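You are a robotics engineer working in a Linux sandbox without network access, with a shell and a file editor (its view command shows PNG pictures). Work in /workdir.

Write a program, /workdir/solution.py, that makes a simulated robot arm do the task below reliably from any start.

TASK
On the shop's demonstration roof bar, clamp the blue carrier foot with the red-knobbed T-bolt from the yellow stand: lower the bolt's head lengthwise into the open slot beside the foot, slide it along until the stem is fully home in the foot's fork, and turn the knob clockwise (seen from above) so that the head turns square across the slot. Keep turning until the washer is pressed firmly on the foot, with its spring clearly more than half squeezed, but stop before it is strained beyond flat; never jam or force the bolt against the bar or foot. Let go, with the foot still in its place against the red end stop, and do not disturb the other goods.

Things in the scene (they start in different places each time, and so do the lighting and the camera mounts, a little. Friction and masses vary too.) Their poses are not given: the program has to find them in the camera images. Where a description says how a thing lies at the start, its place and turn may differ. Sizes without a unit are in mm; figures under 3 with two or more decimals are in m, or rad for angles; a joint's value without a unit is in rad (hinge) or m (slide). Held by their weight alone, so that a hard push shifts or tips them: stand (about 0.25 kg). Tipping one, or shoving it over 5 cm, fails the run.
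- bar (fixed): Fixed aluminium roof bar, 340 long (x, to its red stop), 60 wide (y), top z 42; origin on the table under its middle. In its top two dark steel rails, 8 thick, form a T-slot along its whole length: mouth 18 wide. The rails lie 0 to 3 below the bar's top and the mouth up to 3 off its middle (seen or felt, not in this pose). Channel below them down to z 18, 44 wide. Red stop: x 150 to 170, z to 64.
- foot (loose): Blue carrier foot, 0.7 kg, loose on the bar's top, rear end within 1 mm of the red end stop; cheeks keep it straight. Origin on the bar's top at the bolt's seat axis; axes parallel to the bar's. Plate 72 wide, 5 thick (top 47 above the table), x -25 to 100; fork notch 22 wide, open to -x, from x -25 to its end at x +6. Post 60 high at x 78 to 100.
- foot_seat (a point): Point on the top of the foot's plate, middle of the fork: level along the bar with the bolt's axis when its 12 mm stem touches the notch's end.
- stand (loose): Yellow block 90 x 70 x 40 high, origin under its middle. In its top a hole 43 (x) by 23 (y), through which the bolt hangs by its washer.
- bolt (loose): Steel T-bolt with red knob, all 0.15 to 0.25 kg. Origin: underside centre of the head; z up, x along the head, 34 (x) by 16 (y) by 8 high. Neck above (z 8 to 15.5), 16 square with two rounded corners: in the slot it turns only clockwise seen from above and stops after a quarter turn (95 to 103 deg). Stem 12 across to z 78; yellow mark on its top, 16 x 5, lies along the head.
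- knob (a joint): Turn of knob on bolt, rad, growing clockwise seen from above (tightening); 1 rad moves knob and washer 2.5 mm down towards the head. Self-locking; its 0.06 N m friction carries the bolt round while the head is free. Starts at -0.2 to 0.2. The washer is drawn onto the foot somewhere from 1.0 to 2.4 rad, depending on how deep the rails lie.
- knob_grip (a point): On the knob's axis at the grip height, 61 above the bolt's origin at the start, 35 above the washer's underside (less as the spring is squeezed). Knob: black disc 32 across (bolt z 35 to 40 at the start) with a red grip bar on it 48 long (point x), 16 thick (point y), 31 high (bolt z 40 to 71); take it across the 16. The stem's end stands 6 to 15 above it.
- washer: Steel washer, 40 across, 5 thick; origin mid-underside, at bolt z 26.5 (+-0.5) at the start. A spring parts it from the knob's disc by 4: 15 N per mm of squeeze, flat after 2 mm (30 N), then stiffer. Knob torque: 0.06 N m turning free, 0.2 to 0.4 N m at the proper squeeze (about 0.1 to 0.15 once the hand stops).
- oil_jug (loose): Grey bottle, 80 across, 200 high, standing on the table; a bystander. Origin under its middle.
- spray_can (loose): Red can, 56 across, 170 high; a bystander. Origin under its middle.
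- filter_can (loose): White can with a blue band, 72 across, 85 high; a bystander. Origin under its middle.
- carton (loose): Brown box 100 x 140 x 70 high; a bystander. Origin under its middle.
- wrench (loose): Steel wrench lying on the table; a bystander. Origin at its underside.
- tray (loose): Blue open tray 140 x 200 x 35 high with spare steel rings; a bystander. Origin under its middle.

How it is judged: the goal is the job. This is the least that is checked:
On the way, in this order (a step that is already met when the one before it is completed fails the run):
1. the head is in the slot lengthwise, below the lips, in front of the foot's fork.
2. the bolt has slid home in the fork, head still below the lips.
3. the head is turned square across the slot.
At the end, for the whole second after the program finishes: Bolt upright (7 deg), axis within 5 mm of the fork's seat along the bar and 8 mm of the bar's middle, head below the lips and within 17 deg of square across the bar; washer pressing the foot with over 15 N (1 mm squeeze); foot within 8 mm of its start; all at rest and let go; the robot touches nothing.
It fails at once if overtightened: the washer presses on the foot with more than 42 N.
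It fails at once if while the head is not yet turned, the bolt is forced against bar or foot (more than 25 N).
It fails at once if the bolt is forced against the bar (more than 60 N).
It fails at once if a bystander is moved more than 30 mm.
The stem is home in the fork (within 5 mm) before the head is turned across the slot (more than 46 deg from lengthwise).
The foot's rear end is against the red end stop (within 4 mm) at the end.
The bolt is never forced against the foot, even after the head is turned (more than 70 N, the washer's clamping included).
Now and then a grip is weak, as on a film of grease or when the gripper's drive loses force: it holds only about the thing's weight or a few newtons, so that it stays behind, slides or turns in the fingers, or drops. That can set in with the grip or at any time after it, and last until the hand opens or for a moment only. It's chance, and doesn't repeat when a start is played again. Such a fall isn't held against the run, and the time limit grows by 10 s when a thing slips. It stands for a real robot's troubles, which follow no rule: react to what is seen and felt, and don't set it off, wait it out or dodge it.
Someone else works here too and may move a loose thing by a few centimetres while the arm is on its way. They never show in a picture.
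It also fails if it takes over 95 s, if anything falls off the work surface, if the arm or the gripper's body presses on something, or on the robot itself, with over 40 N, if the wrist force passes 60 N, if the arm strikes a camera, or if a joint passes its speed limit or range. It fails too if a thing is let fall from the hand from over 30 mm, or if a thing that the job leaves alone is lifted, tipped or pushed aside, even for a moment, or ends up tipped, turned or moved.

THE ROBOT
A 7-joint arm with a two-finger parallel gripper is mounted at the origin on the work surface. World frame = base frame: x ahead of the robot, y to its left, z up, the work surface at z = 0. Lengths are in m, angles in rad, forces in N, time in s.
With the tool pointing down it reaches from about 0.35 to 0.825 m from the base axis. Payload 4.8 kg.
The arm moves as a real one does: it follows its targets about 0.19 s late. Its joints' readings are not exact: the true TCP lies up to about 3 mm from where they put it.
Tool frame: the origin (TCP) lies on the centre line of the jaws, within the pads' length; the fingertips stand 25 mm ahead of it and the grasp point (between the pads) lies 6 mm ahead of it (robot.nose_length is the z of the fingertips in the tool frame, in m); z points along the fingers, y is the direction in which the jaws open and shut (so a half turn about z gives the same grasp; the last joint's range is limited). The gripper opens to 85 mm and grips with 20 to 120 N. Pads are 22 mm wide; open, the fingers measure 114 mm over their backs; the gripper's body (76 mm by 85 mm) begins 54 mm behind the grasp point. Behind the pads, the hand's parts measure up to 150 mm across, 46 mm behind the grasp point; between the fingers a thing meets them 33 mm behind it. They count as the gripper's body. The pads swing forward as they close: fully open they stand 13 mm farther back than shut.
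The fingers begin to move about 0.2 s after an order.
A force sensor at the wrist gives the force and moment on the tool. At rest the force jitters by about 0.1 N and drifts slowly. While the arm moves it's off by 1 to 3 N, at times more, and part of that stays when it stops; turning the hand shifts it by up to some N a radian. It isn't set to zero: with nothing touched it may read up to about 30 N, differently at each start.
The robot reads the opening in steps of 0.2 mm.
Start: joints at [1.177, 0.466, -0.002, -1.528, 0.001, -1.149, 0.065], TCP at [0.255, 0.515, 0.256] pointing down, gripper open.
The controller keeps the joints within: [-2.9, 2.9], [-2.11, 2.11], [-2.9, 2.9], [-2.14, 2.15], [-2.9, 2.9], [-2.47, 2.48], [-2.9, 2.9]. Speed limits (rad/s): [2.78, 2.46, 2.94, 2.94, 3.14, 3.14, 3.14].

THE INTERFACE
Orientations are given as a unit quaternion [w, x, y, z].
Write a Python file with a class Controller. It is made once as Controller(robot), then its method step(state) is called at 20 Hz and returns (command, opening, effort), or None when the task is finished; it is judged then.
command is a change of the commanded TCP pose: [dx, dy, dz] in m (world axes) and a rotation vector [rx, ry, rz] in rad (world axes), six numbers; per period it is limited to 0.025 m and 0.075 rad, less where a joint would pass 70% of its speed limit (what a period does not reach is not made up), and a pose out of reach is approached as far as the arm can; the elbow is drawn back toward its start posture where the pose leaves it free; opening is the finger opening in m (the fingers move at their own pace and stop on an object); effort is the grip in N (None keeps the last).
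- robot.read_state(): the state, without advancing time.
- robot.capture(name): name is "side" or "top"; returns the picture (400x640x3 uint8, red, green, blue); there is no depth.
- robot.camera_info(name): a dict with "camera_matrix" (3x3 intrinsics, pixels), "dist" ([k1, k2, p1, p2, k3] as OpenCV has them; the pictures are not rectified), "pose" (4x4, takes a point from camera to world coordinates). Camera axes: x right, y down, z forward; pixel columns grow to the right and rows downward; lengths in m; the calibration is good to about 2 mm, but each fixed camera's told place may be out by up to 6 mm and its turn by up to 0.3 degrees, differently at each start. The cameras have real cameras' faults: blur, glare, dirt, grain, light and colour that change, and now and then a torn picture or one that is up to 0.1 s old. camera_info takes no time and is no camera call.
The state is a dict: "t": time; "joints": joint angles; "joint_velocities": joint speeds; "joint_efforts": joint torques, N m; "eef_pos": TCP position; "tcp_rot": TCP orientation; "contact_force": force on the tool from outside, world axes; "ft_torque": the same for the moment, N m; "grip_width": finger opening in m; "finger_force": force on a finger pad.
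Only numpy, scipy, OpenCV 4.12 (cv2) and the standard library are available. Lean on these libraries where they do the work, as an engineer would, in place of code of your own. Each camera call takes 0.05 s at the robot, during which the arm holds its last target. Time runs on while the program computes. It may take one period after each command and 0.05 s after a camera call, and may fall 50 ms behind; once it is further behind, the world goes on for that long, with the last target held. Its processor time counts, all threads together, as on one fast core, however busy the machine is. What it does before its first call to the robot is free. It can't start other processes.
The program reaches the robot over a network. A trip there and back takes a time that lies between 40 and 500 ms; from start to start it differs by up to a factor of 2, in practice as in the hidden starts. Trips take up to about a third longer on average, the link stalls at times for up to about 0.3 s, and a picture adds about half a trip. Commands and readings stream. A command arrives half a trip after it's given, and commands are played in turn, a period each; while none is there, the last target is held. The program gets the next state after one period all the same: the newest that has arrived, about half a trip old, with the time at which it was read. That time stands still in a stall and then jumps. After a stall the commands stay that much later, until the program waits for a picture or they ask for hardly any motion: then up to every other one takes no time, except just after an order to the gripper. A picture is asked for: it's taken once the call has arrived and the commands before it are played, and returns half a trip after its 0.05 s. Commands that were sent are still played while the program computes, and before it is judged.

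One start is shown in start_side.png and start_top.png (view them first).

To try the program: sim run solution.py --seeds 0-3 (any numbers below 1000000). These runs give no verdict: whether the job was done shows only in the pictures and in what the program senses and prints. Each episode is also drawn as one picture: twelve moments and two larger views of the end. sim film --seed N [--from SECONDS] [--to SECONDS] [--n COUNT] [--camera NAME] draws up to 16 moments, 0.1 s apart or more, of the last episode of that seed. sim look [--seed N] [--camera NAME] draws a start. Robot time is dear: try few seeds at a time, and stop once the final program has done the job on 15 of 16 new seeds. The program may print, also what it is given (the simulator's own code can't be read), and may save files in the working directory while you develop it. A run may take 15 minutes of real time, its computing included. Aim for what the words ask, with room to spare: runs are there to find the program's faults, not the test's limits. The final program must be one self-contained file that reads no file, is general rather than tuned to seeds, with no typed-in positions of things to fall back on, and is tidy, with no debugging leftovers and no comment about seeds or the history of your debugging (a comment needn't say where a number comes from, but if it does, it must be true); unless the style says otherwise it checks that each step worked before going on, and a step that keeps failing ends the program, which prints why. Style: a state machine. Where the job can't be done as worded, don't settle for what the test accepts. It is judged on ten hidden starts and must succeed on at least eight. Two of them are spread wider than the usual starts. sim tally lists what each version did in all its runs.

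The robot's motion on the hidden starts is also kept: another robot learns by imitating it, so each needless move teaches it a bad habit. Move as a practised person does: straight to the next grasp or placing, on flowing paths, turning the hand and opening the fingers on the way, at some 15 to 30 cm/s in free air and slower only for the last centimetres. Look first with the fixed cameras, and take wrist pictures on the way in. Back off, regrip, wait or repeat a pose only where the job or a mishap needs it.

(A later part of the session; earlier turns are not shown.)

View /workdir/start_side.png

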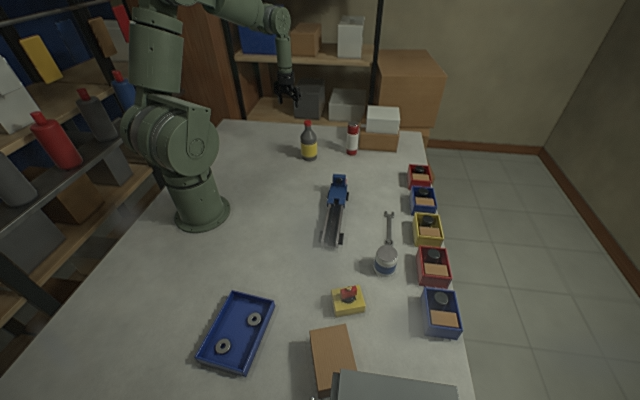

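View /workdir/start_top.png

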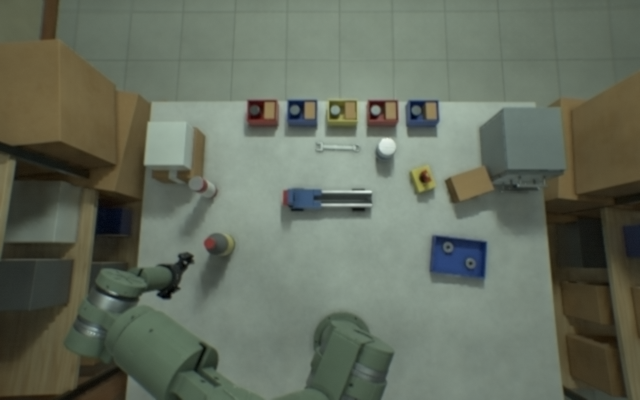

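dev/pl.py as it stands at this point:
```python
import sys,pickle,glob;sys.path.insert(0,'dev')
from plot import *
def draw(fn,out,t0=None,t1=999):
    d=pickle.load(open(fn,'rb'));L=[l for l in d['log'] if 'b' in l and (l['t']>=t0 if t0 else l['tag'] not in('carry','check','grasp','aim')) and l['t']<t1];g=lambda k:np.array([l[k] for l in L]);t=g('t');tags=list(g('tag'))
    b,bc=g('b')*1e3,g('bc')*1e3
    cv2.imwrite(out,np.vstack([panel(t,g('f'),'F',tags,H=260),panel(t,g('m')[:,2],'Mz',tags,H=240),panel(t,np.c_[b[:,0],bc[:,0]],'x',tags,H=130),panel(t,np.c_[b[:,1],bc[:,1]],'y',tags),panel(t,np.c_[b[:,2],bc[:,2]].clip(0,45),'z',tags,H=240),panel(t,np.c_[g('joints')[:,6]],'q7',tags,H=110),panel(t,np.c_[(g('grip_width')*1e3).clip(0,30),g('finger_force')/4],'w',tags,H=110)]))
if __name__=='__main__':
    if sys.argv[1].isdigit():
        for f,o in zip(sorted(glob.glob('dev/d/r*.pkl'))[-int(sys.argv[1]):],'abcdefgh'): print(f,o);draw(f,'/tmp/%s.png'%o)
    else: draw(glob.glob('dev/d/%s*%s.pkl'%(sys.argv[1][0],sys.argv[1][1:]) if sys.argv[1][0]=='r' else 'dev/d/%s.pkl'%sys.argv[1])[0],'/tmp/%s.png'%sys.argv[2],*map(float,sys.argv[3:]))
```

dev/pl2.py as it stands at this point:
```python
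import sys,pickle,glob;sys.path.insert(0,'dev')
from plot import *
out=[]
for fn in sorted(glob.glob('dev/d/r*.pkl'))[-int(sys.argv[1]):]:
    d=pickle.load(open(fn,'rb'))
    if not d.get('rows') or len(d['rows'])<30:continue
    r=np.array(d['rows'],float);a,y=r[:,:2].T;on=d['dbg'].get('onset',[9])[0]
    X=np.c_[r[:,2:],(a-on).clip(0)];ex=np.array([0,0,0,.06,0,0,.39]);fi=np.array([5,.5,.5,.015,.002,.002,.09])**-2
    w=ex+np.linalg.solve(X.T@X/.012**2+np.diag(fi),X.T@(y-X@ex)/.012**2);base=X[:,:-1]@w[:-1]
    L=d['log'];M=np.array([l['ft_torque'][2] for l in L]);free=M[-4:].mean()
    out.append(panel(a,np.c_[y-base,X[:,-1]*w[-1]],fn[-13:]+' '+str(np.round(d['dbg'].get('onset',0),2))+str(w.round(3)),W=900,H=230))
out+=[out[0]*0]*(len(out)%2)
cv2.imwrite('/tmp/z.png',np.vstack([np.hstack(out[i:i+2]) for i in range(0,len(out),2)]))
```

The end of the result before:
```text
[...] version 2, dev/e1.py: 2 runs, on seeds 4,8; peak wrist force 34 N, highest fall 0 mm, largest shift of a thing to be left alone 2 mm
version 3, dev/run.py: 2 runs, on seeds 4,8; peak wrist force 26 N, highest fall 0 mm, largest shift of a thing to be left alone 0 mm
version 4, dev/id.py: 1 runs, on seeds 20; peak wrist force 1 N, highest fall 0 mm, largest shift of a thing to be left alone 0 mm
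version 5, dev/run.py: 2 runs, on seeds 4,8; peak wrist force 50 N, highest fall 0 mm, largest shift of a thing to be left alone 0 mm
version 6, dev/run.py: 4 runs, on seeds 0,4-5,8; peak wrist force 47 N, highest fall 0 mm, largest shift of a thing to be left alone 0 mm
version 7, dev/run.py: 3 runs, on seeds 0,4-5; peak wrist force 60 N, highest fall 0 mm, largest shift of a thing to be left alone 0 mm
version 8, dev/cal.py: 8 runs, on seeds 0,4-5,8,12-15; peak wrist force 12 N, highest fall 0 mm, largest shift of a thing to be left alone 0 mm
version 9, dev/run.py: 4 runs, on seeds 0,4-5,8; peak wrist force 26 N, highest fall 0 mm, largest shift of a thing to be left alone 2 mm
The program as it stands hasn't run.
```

```bash
cd /workdir; ls -t pics | head -20; export OMP_NUM_THREADS=1; python3 dev/pl.py 4; python3 dev/pl2.py 4
```

```text
film_38_8.png
film_38_5.png
film_38_4.png
film_38_0.png
film_34_15.png
film_34_14.png
film_34_13.png
film_34_12.png
film_34_8.png
film_34_5.png
film_34_4.png
film_34_0.png
film_26_5.png
film_26_4.png
film_26_0.png
film_23_8.png
film_23_5.png
film_23_4.png
film_23_0.png
film_19_8.png
dev/d/r1799222891461712090.pkl a
dev/d/r1799222891619249313.pkl b
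dev/d/r1799222891819720438.pkl c
dev/d/r1799222891868206309.pkl d
```

View /workdir/pics/film_38_5.png

View /tmp/z.png

View /tmp/a.png

View /tmp/c.png

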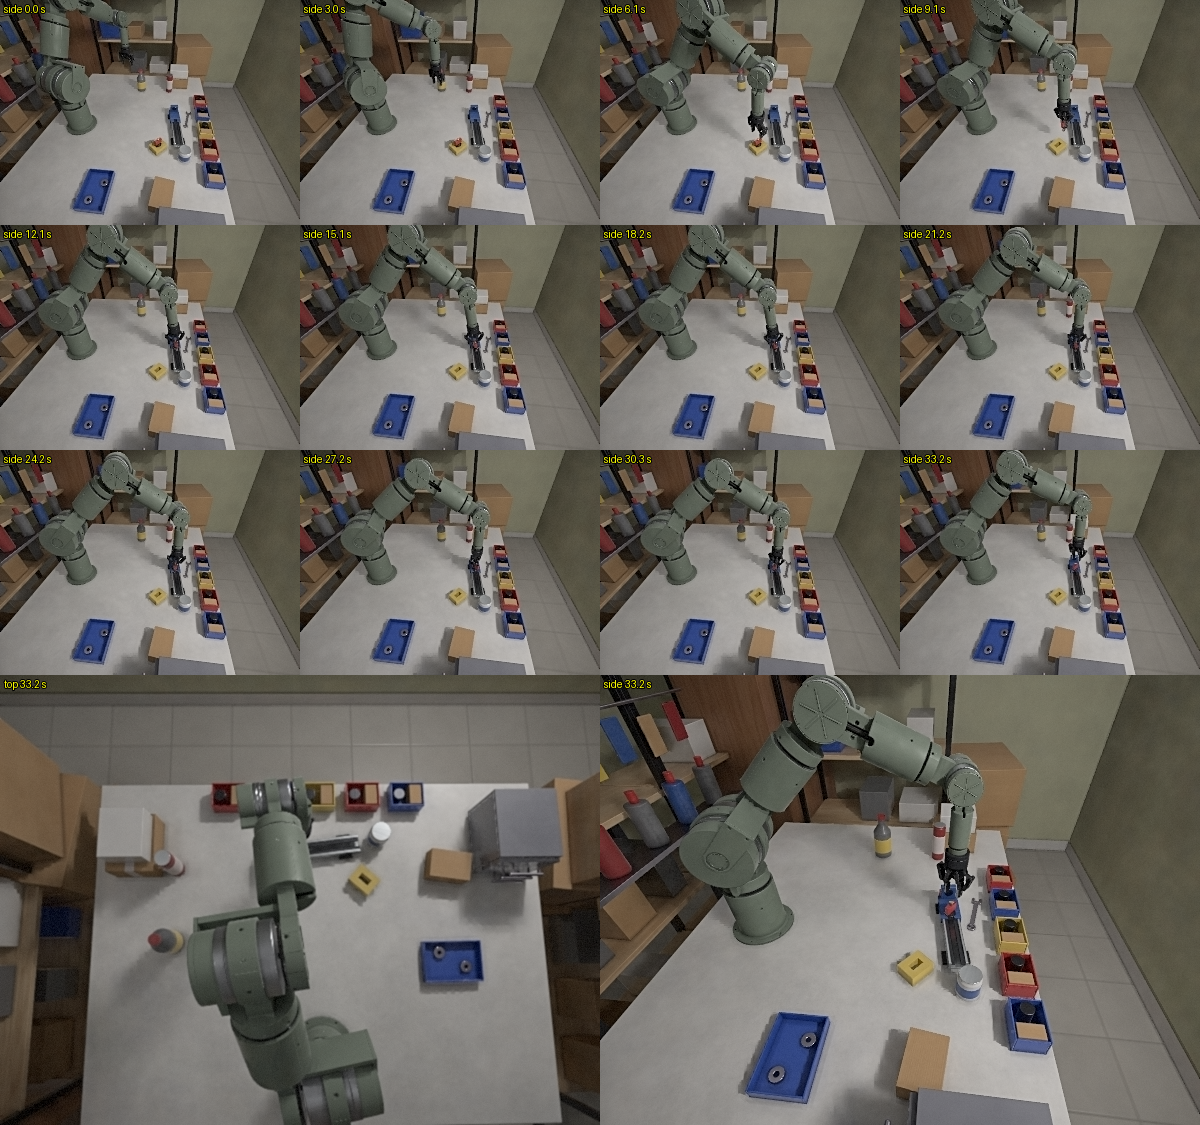

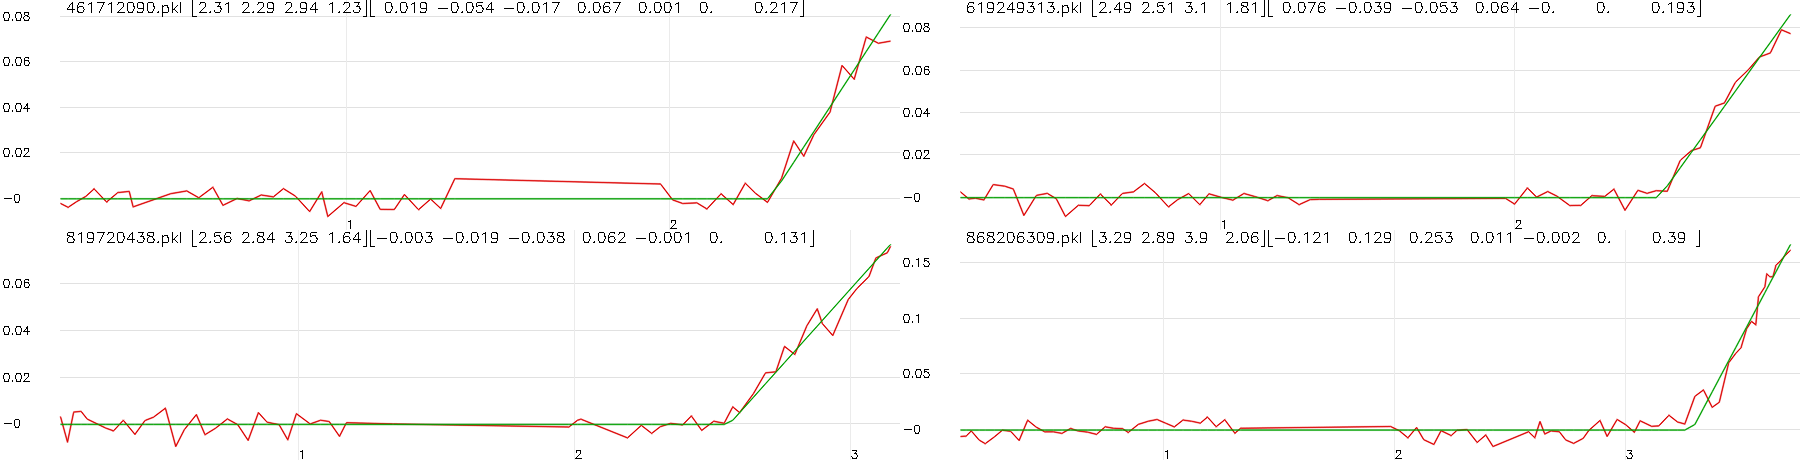

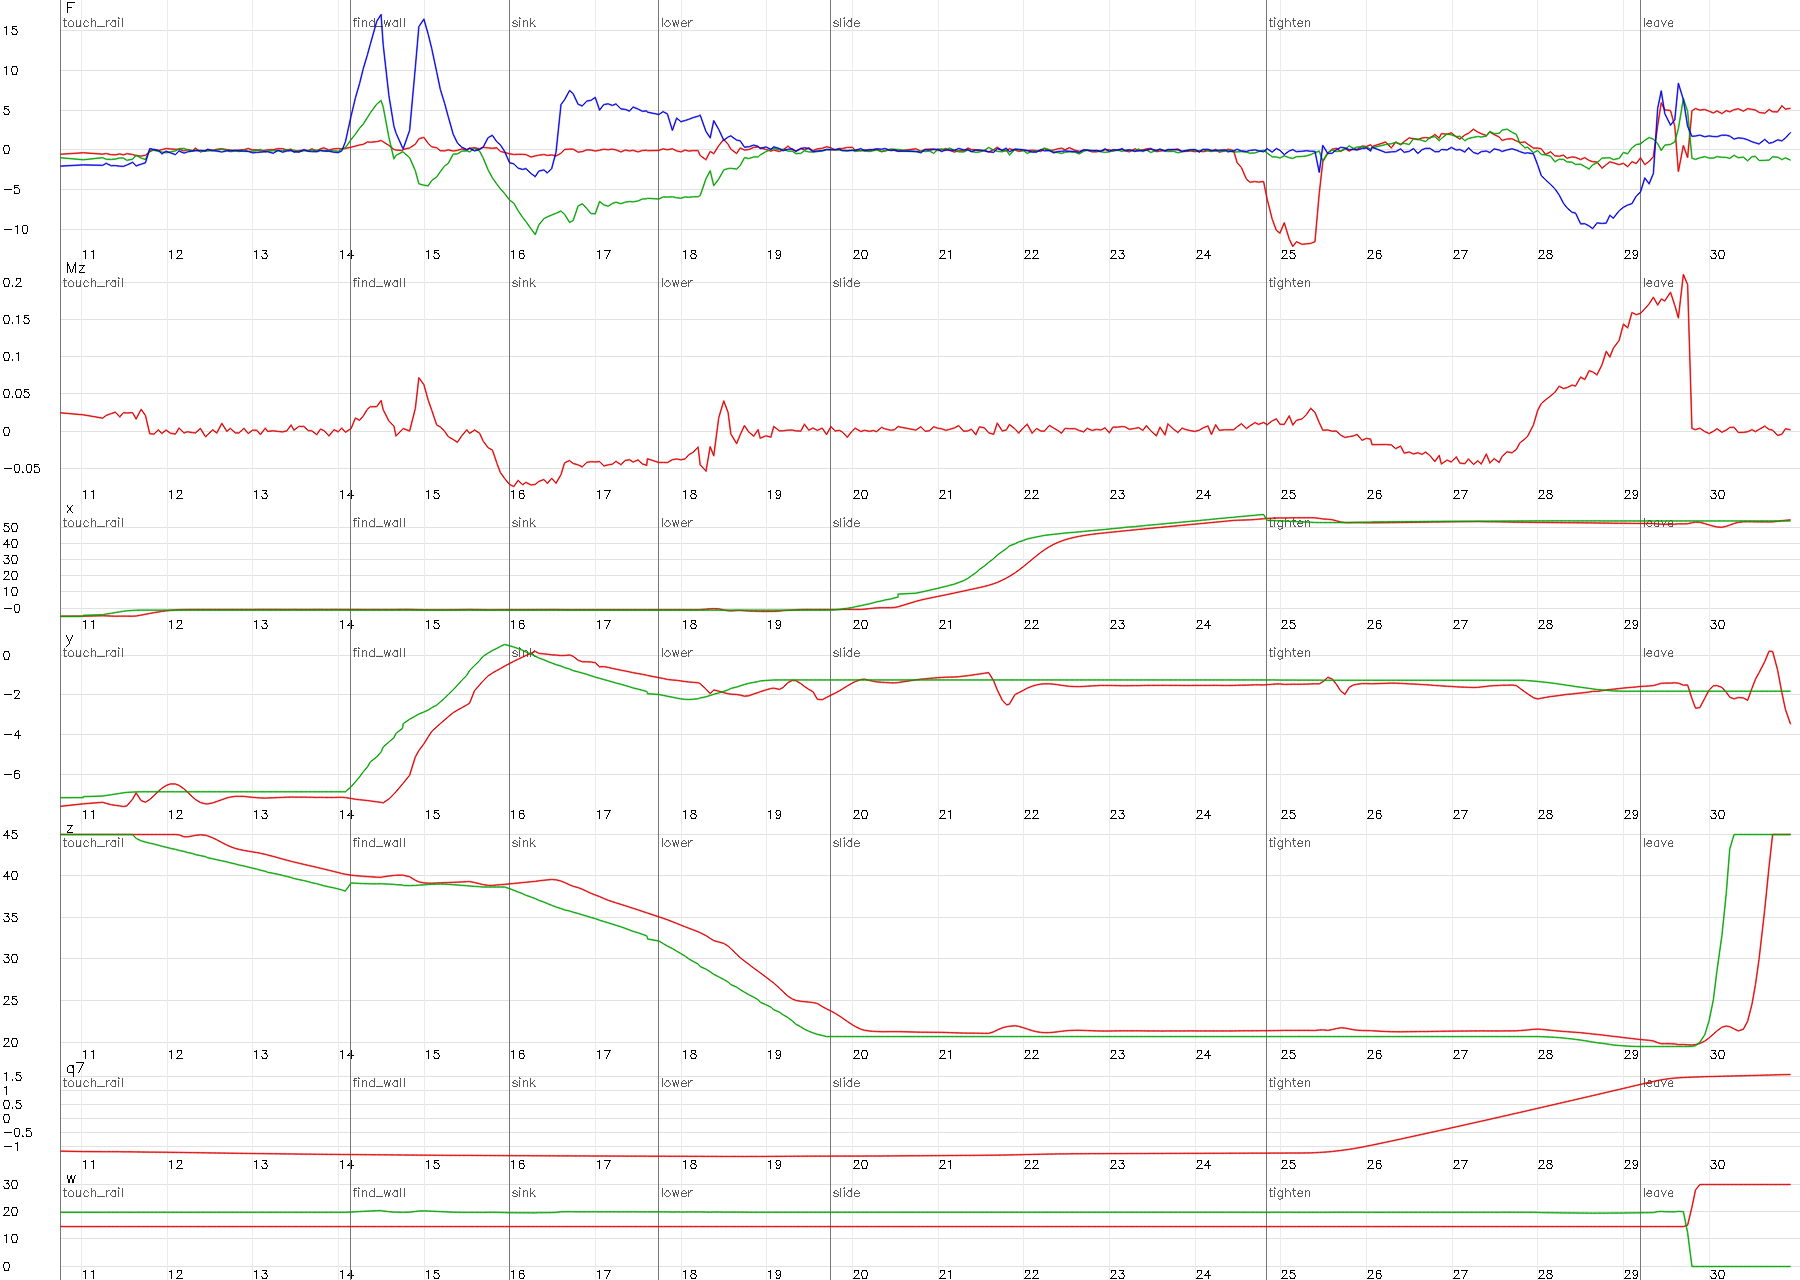

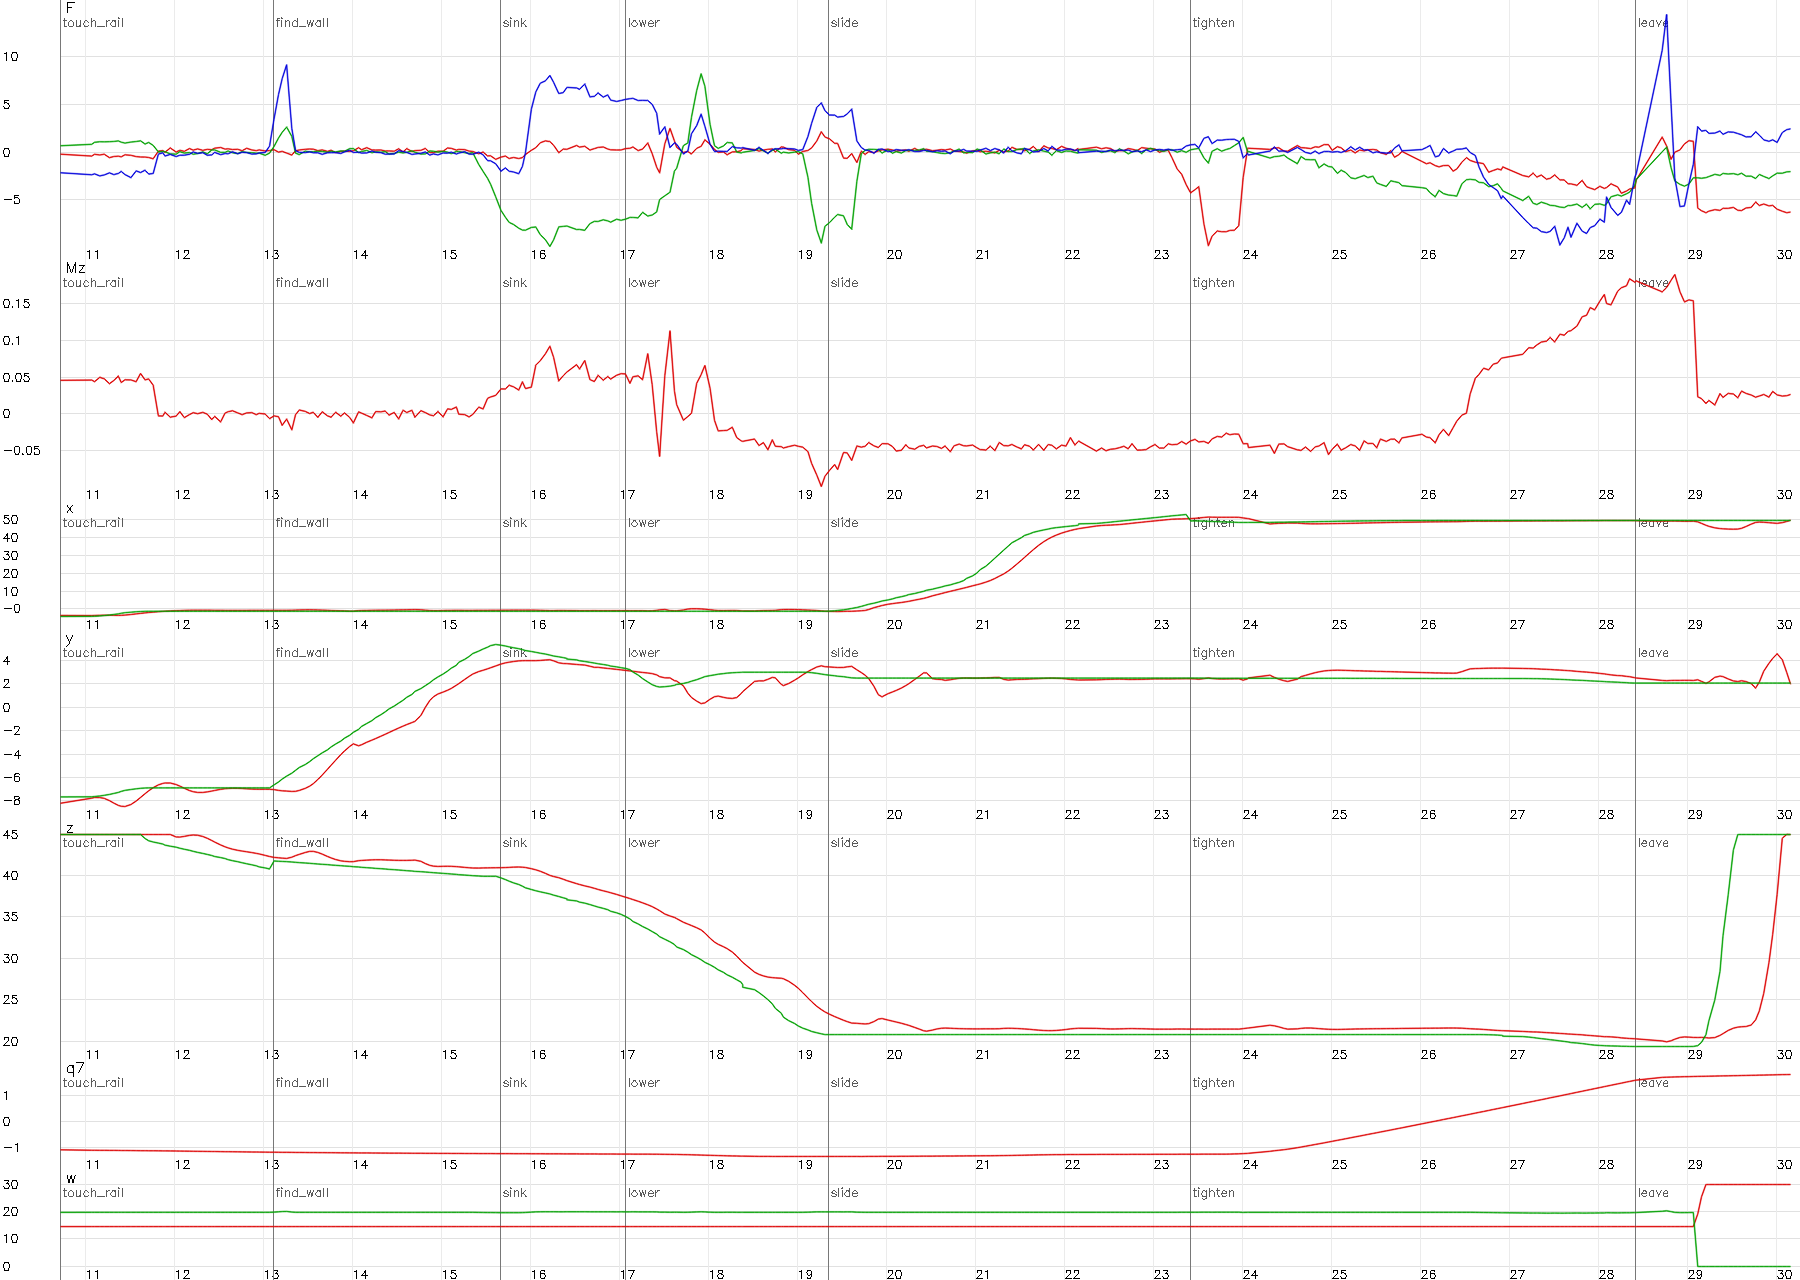

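```bash
cd /workdir; export OMP_NUM_THREADS=1; cat dev/plot.py; cat > dev/pl3.py <<'E'
import sys,pickle,glob;sys.path.insert(0,'dev')
from plot import *
from scipy.spatial.transform import Rotation as R
out=[]
for fn in sorted(glob.glob('dev/d/r*.pkl'))[-int(sys.argv[1]):]:
    d=pickle.load(open(fn,'rb'));L=[l for l in d['log'] if l['tag'] in('tighten','regrip','leave','turn_head','seat')]
    if not L: continue
    g=lambda k:np.array([l[k] for l in L]);t=g('t');tags=list(g('tag'))
    M=R.from_quat(g('tcp_rot'),scalar_first=True).as_matrix();a=-np.unwrap(np.arctan2(M[:,1,0],M[:,0,0]));a-=a[0]
    x=a if len(sys.argv)<3 else t
    k=np.ones(len(t),bool) if len(sys.argv)>2 else g('grip_width')<.02
    out.append(np.vstack([panel(x[k],g('f')[k],fn[-10:]+' F',W=900,H=190),panel(x[k],g('m')[k,2],'Mz',W=900,H=240),panel(x[k],np.c_[g('b')[k,2],g('bc')[k,2]].clip(0,.03)*1e3,'z',W=900,H=150)]))
out+=[out[0]*0]*(len(out)%2)
cv2.imwrite('/tmp/z.png',np.vstack([np.hstack(out[i:i+2]) for i in range(0,len(out),2)]))
E
python3 dev/pl3.py 4; python3 - <<'E'
import pickle,glob,numpy as np
for fn in sorted(glob.glob('dev/d/r*.pkl'))[-4:]:
    d=pickle.load(open(fn,'rb'));print(fn,d['dbg']['rail']*1e3,d['dbg']['stand'][-1][5],d['dbg']['stand'][0][5])
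E
```

View /tmp/z.png

```text
import cv2,numpy as np
from scipy.spatial.transform import Rotation
COL=[(0,0,220),(0,160,0),(220,0,0),(0,150,200),(150,0,150)]
def panel(t,Y,name,tags=None,W=1800,H=190):
    Y=np.asarray(Y,float).reshape(len(t),-1);im=np.full((H,W,3),255,'u1');lo,hi=Y.min(),Y.max()+1e-9
    X=lambda v:60+(v-t[0])/(t[-1]-t[0])*(W-70);V=lambda v:H-14-(v-lo)/(hi-lo)*(H-28)
    st=10**np.floor(np.log10((hi-lo)/3));st*=1 if (hi-lo)/st<7 else 2 if (hi-lo)/st<14 else 5
    for v in np.arange(np.ceil(lo/st)*st,hi,st):
        cv2.line(im,(60,int(V(v))),(W,int(V(v))),(225,)*3);cv2.putText(im,'%.4g'%round(v,6),(2,int(V(v))+4),0,.4,(0,0,0))
    for v in range(int(t[0])+1,int(t[-1])+1):
        cv2.line(im,(int(X(v)),0),(int(X(v)),H),(235,)*3);cv2.putText(im,str(v),(int(X(v)),H-2),0,.4,(0,0,0))
    if tags:
        for i in range(len(t)):
            if i==0 or tags[i]!=tags[i-1]:
                cv2.line(im,(int(X(t[i])),0),(int(X(t[i])),H),(120,)*3);cv2.putText(im,tags[i],(int(X(t[i]))+2,26),0,.4,(90,90,90))
    for j in range(Y.shape[1]): cv2.polylines(im,[np.c_[X(t)*16,V(Y[:,j])*16].astype('i4')],False,COL[j],1,cv2.LINE_AA,4)
    cv2.putText(im,name,(65,12),0,.5,(0,0,0));return im
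dev/d/r1799222891461712090.pkl [-0.60383836 -7.17722042 40.11511375] -0.10004547379532157 -0.17101356125717318
dev/d/r1799222891619249313.pkl [-0.50393442 -6.95424588 41.23271577] -0.053551021736742435 -0.09392629735635806
dev/d/r1799222891819720438.pkl [-0.48874607 -6.99356655 42.23938582] 0.17600234664243122 0.16221395541172867
dev/d/r1799222891868206309.pkl [-0.58441462 -7.13135016 39.98211037] 0.00346549823016706 0.008575576099739558
```

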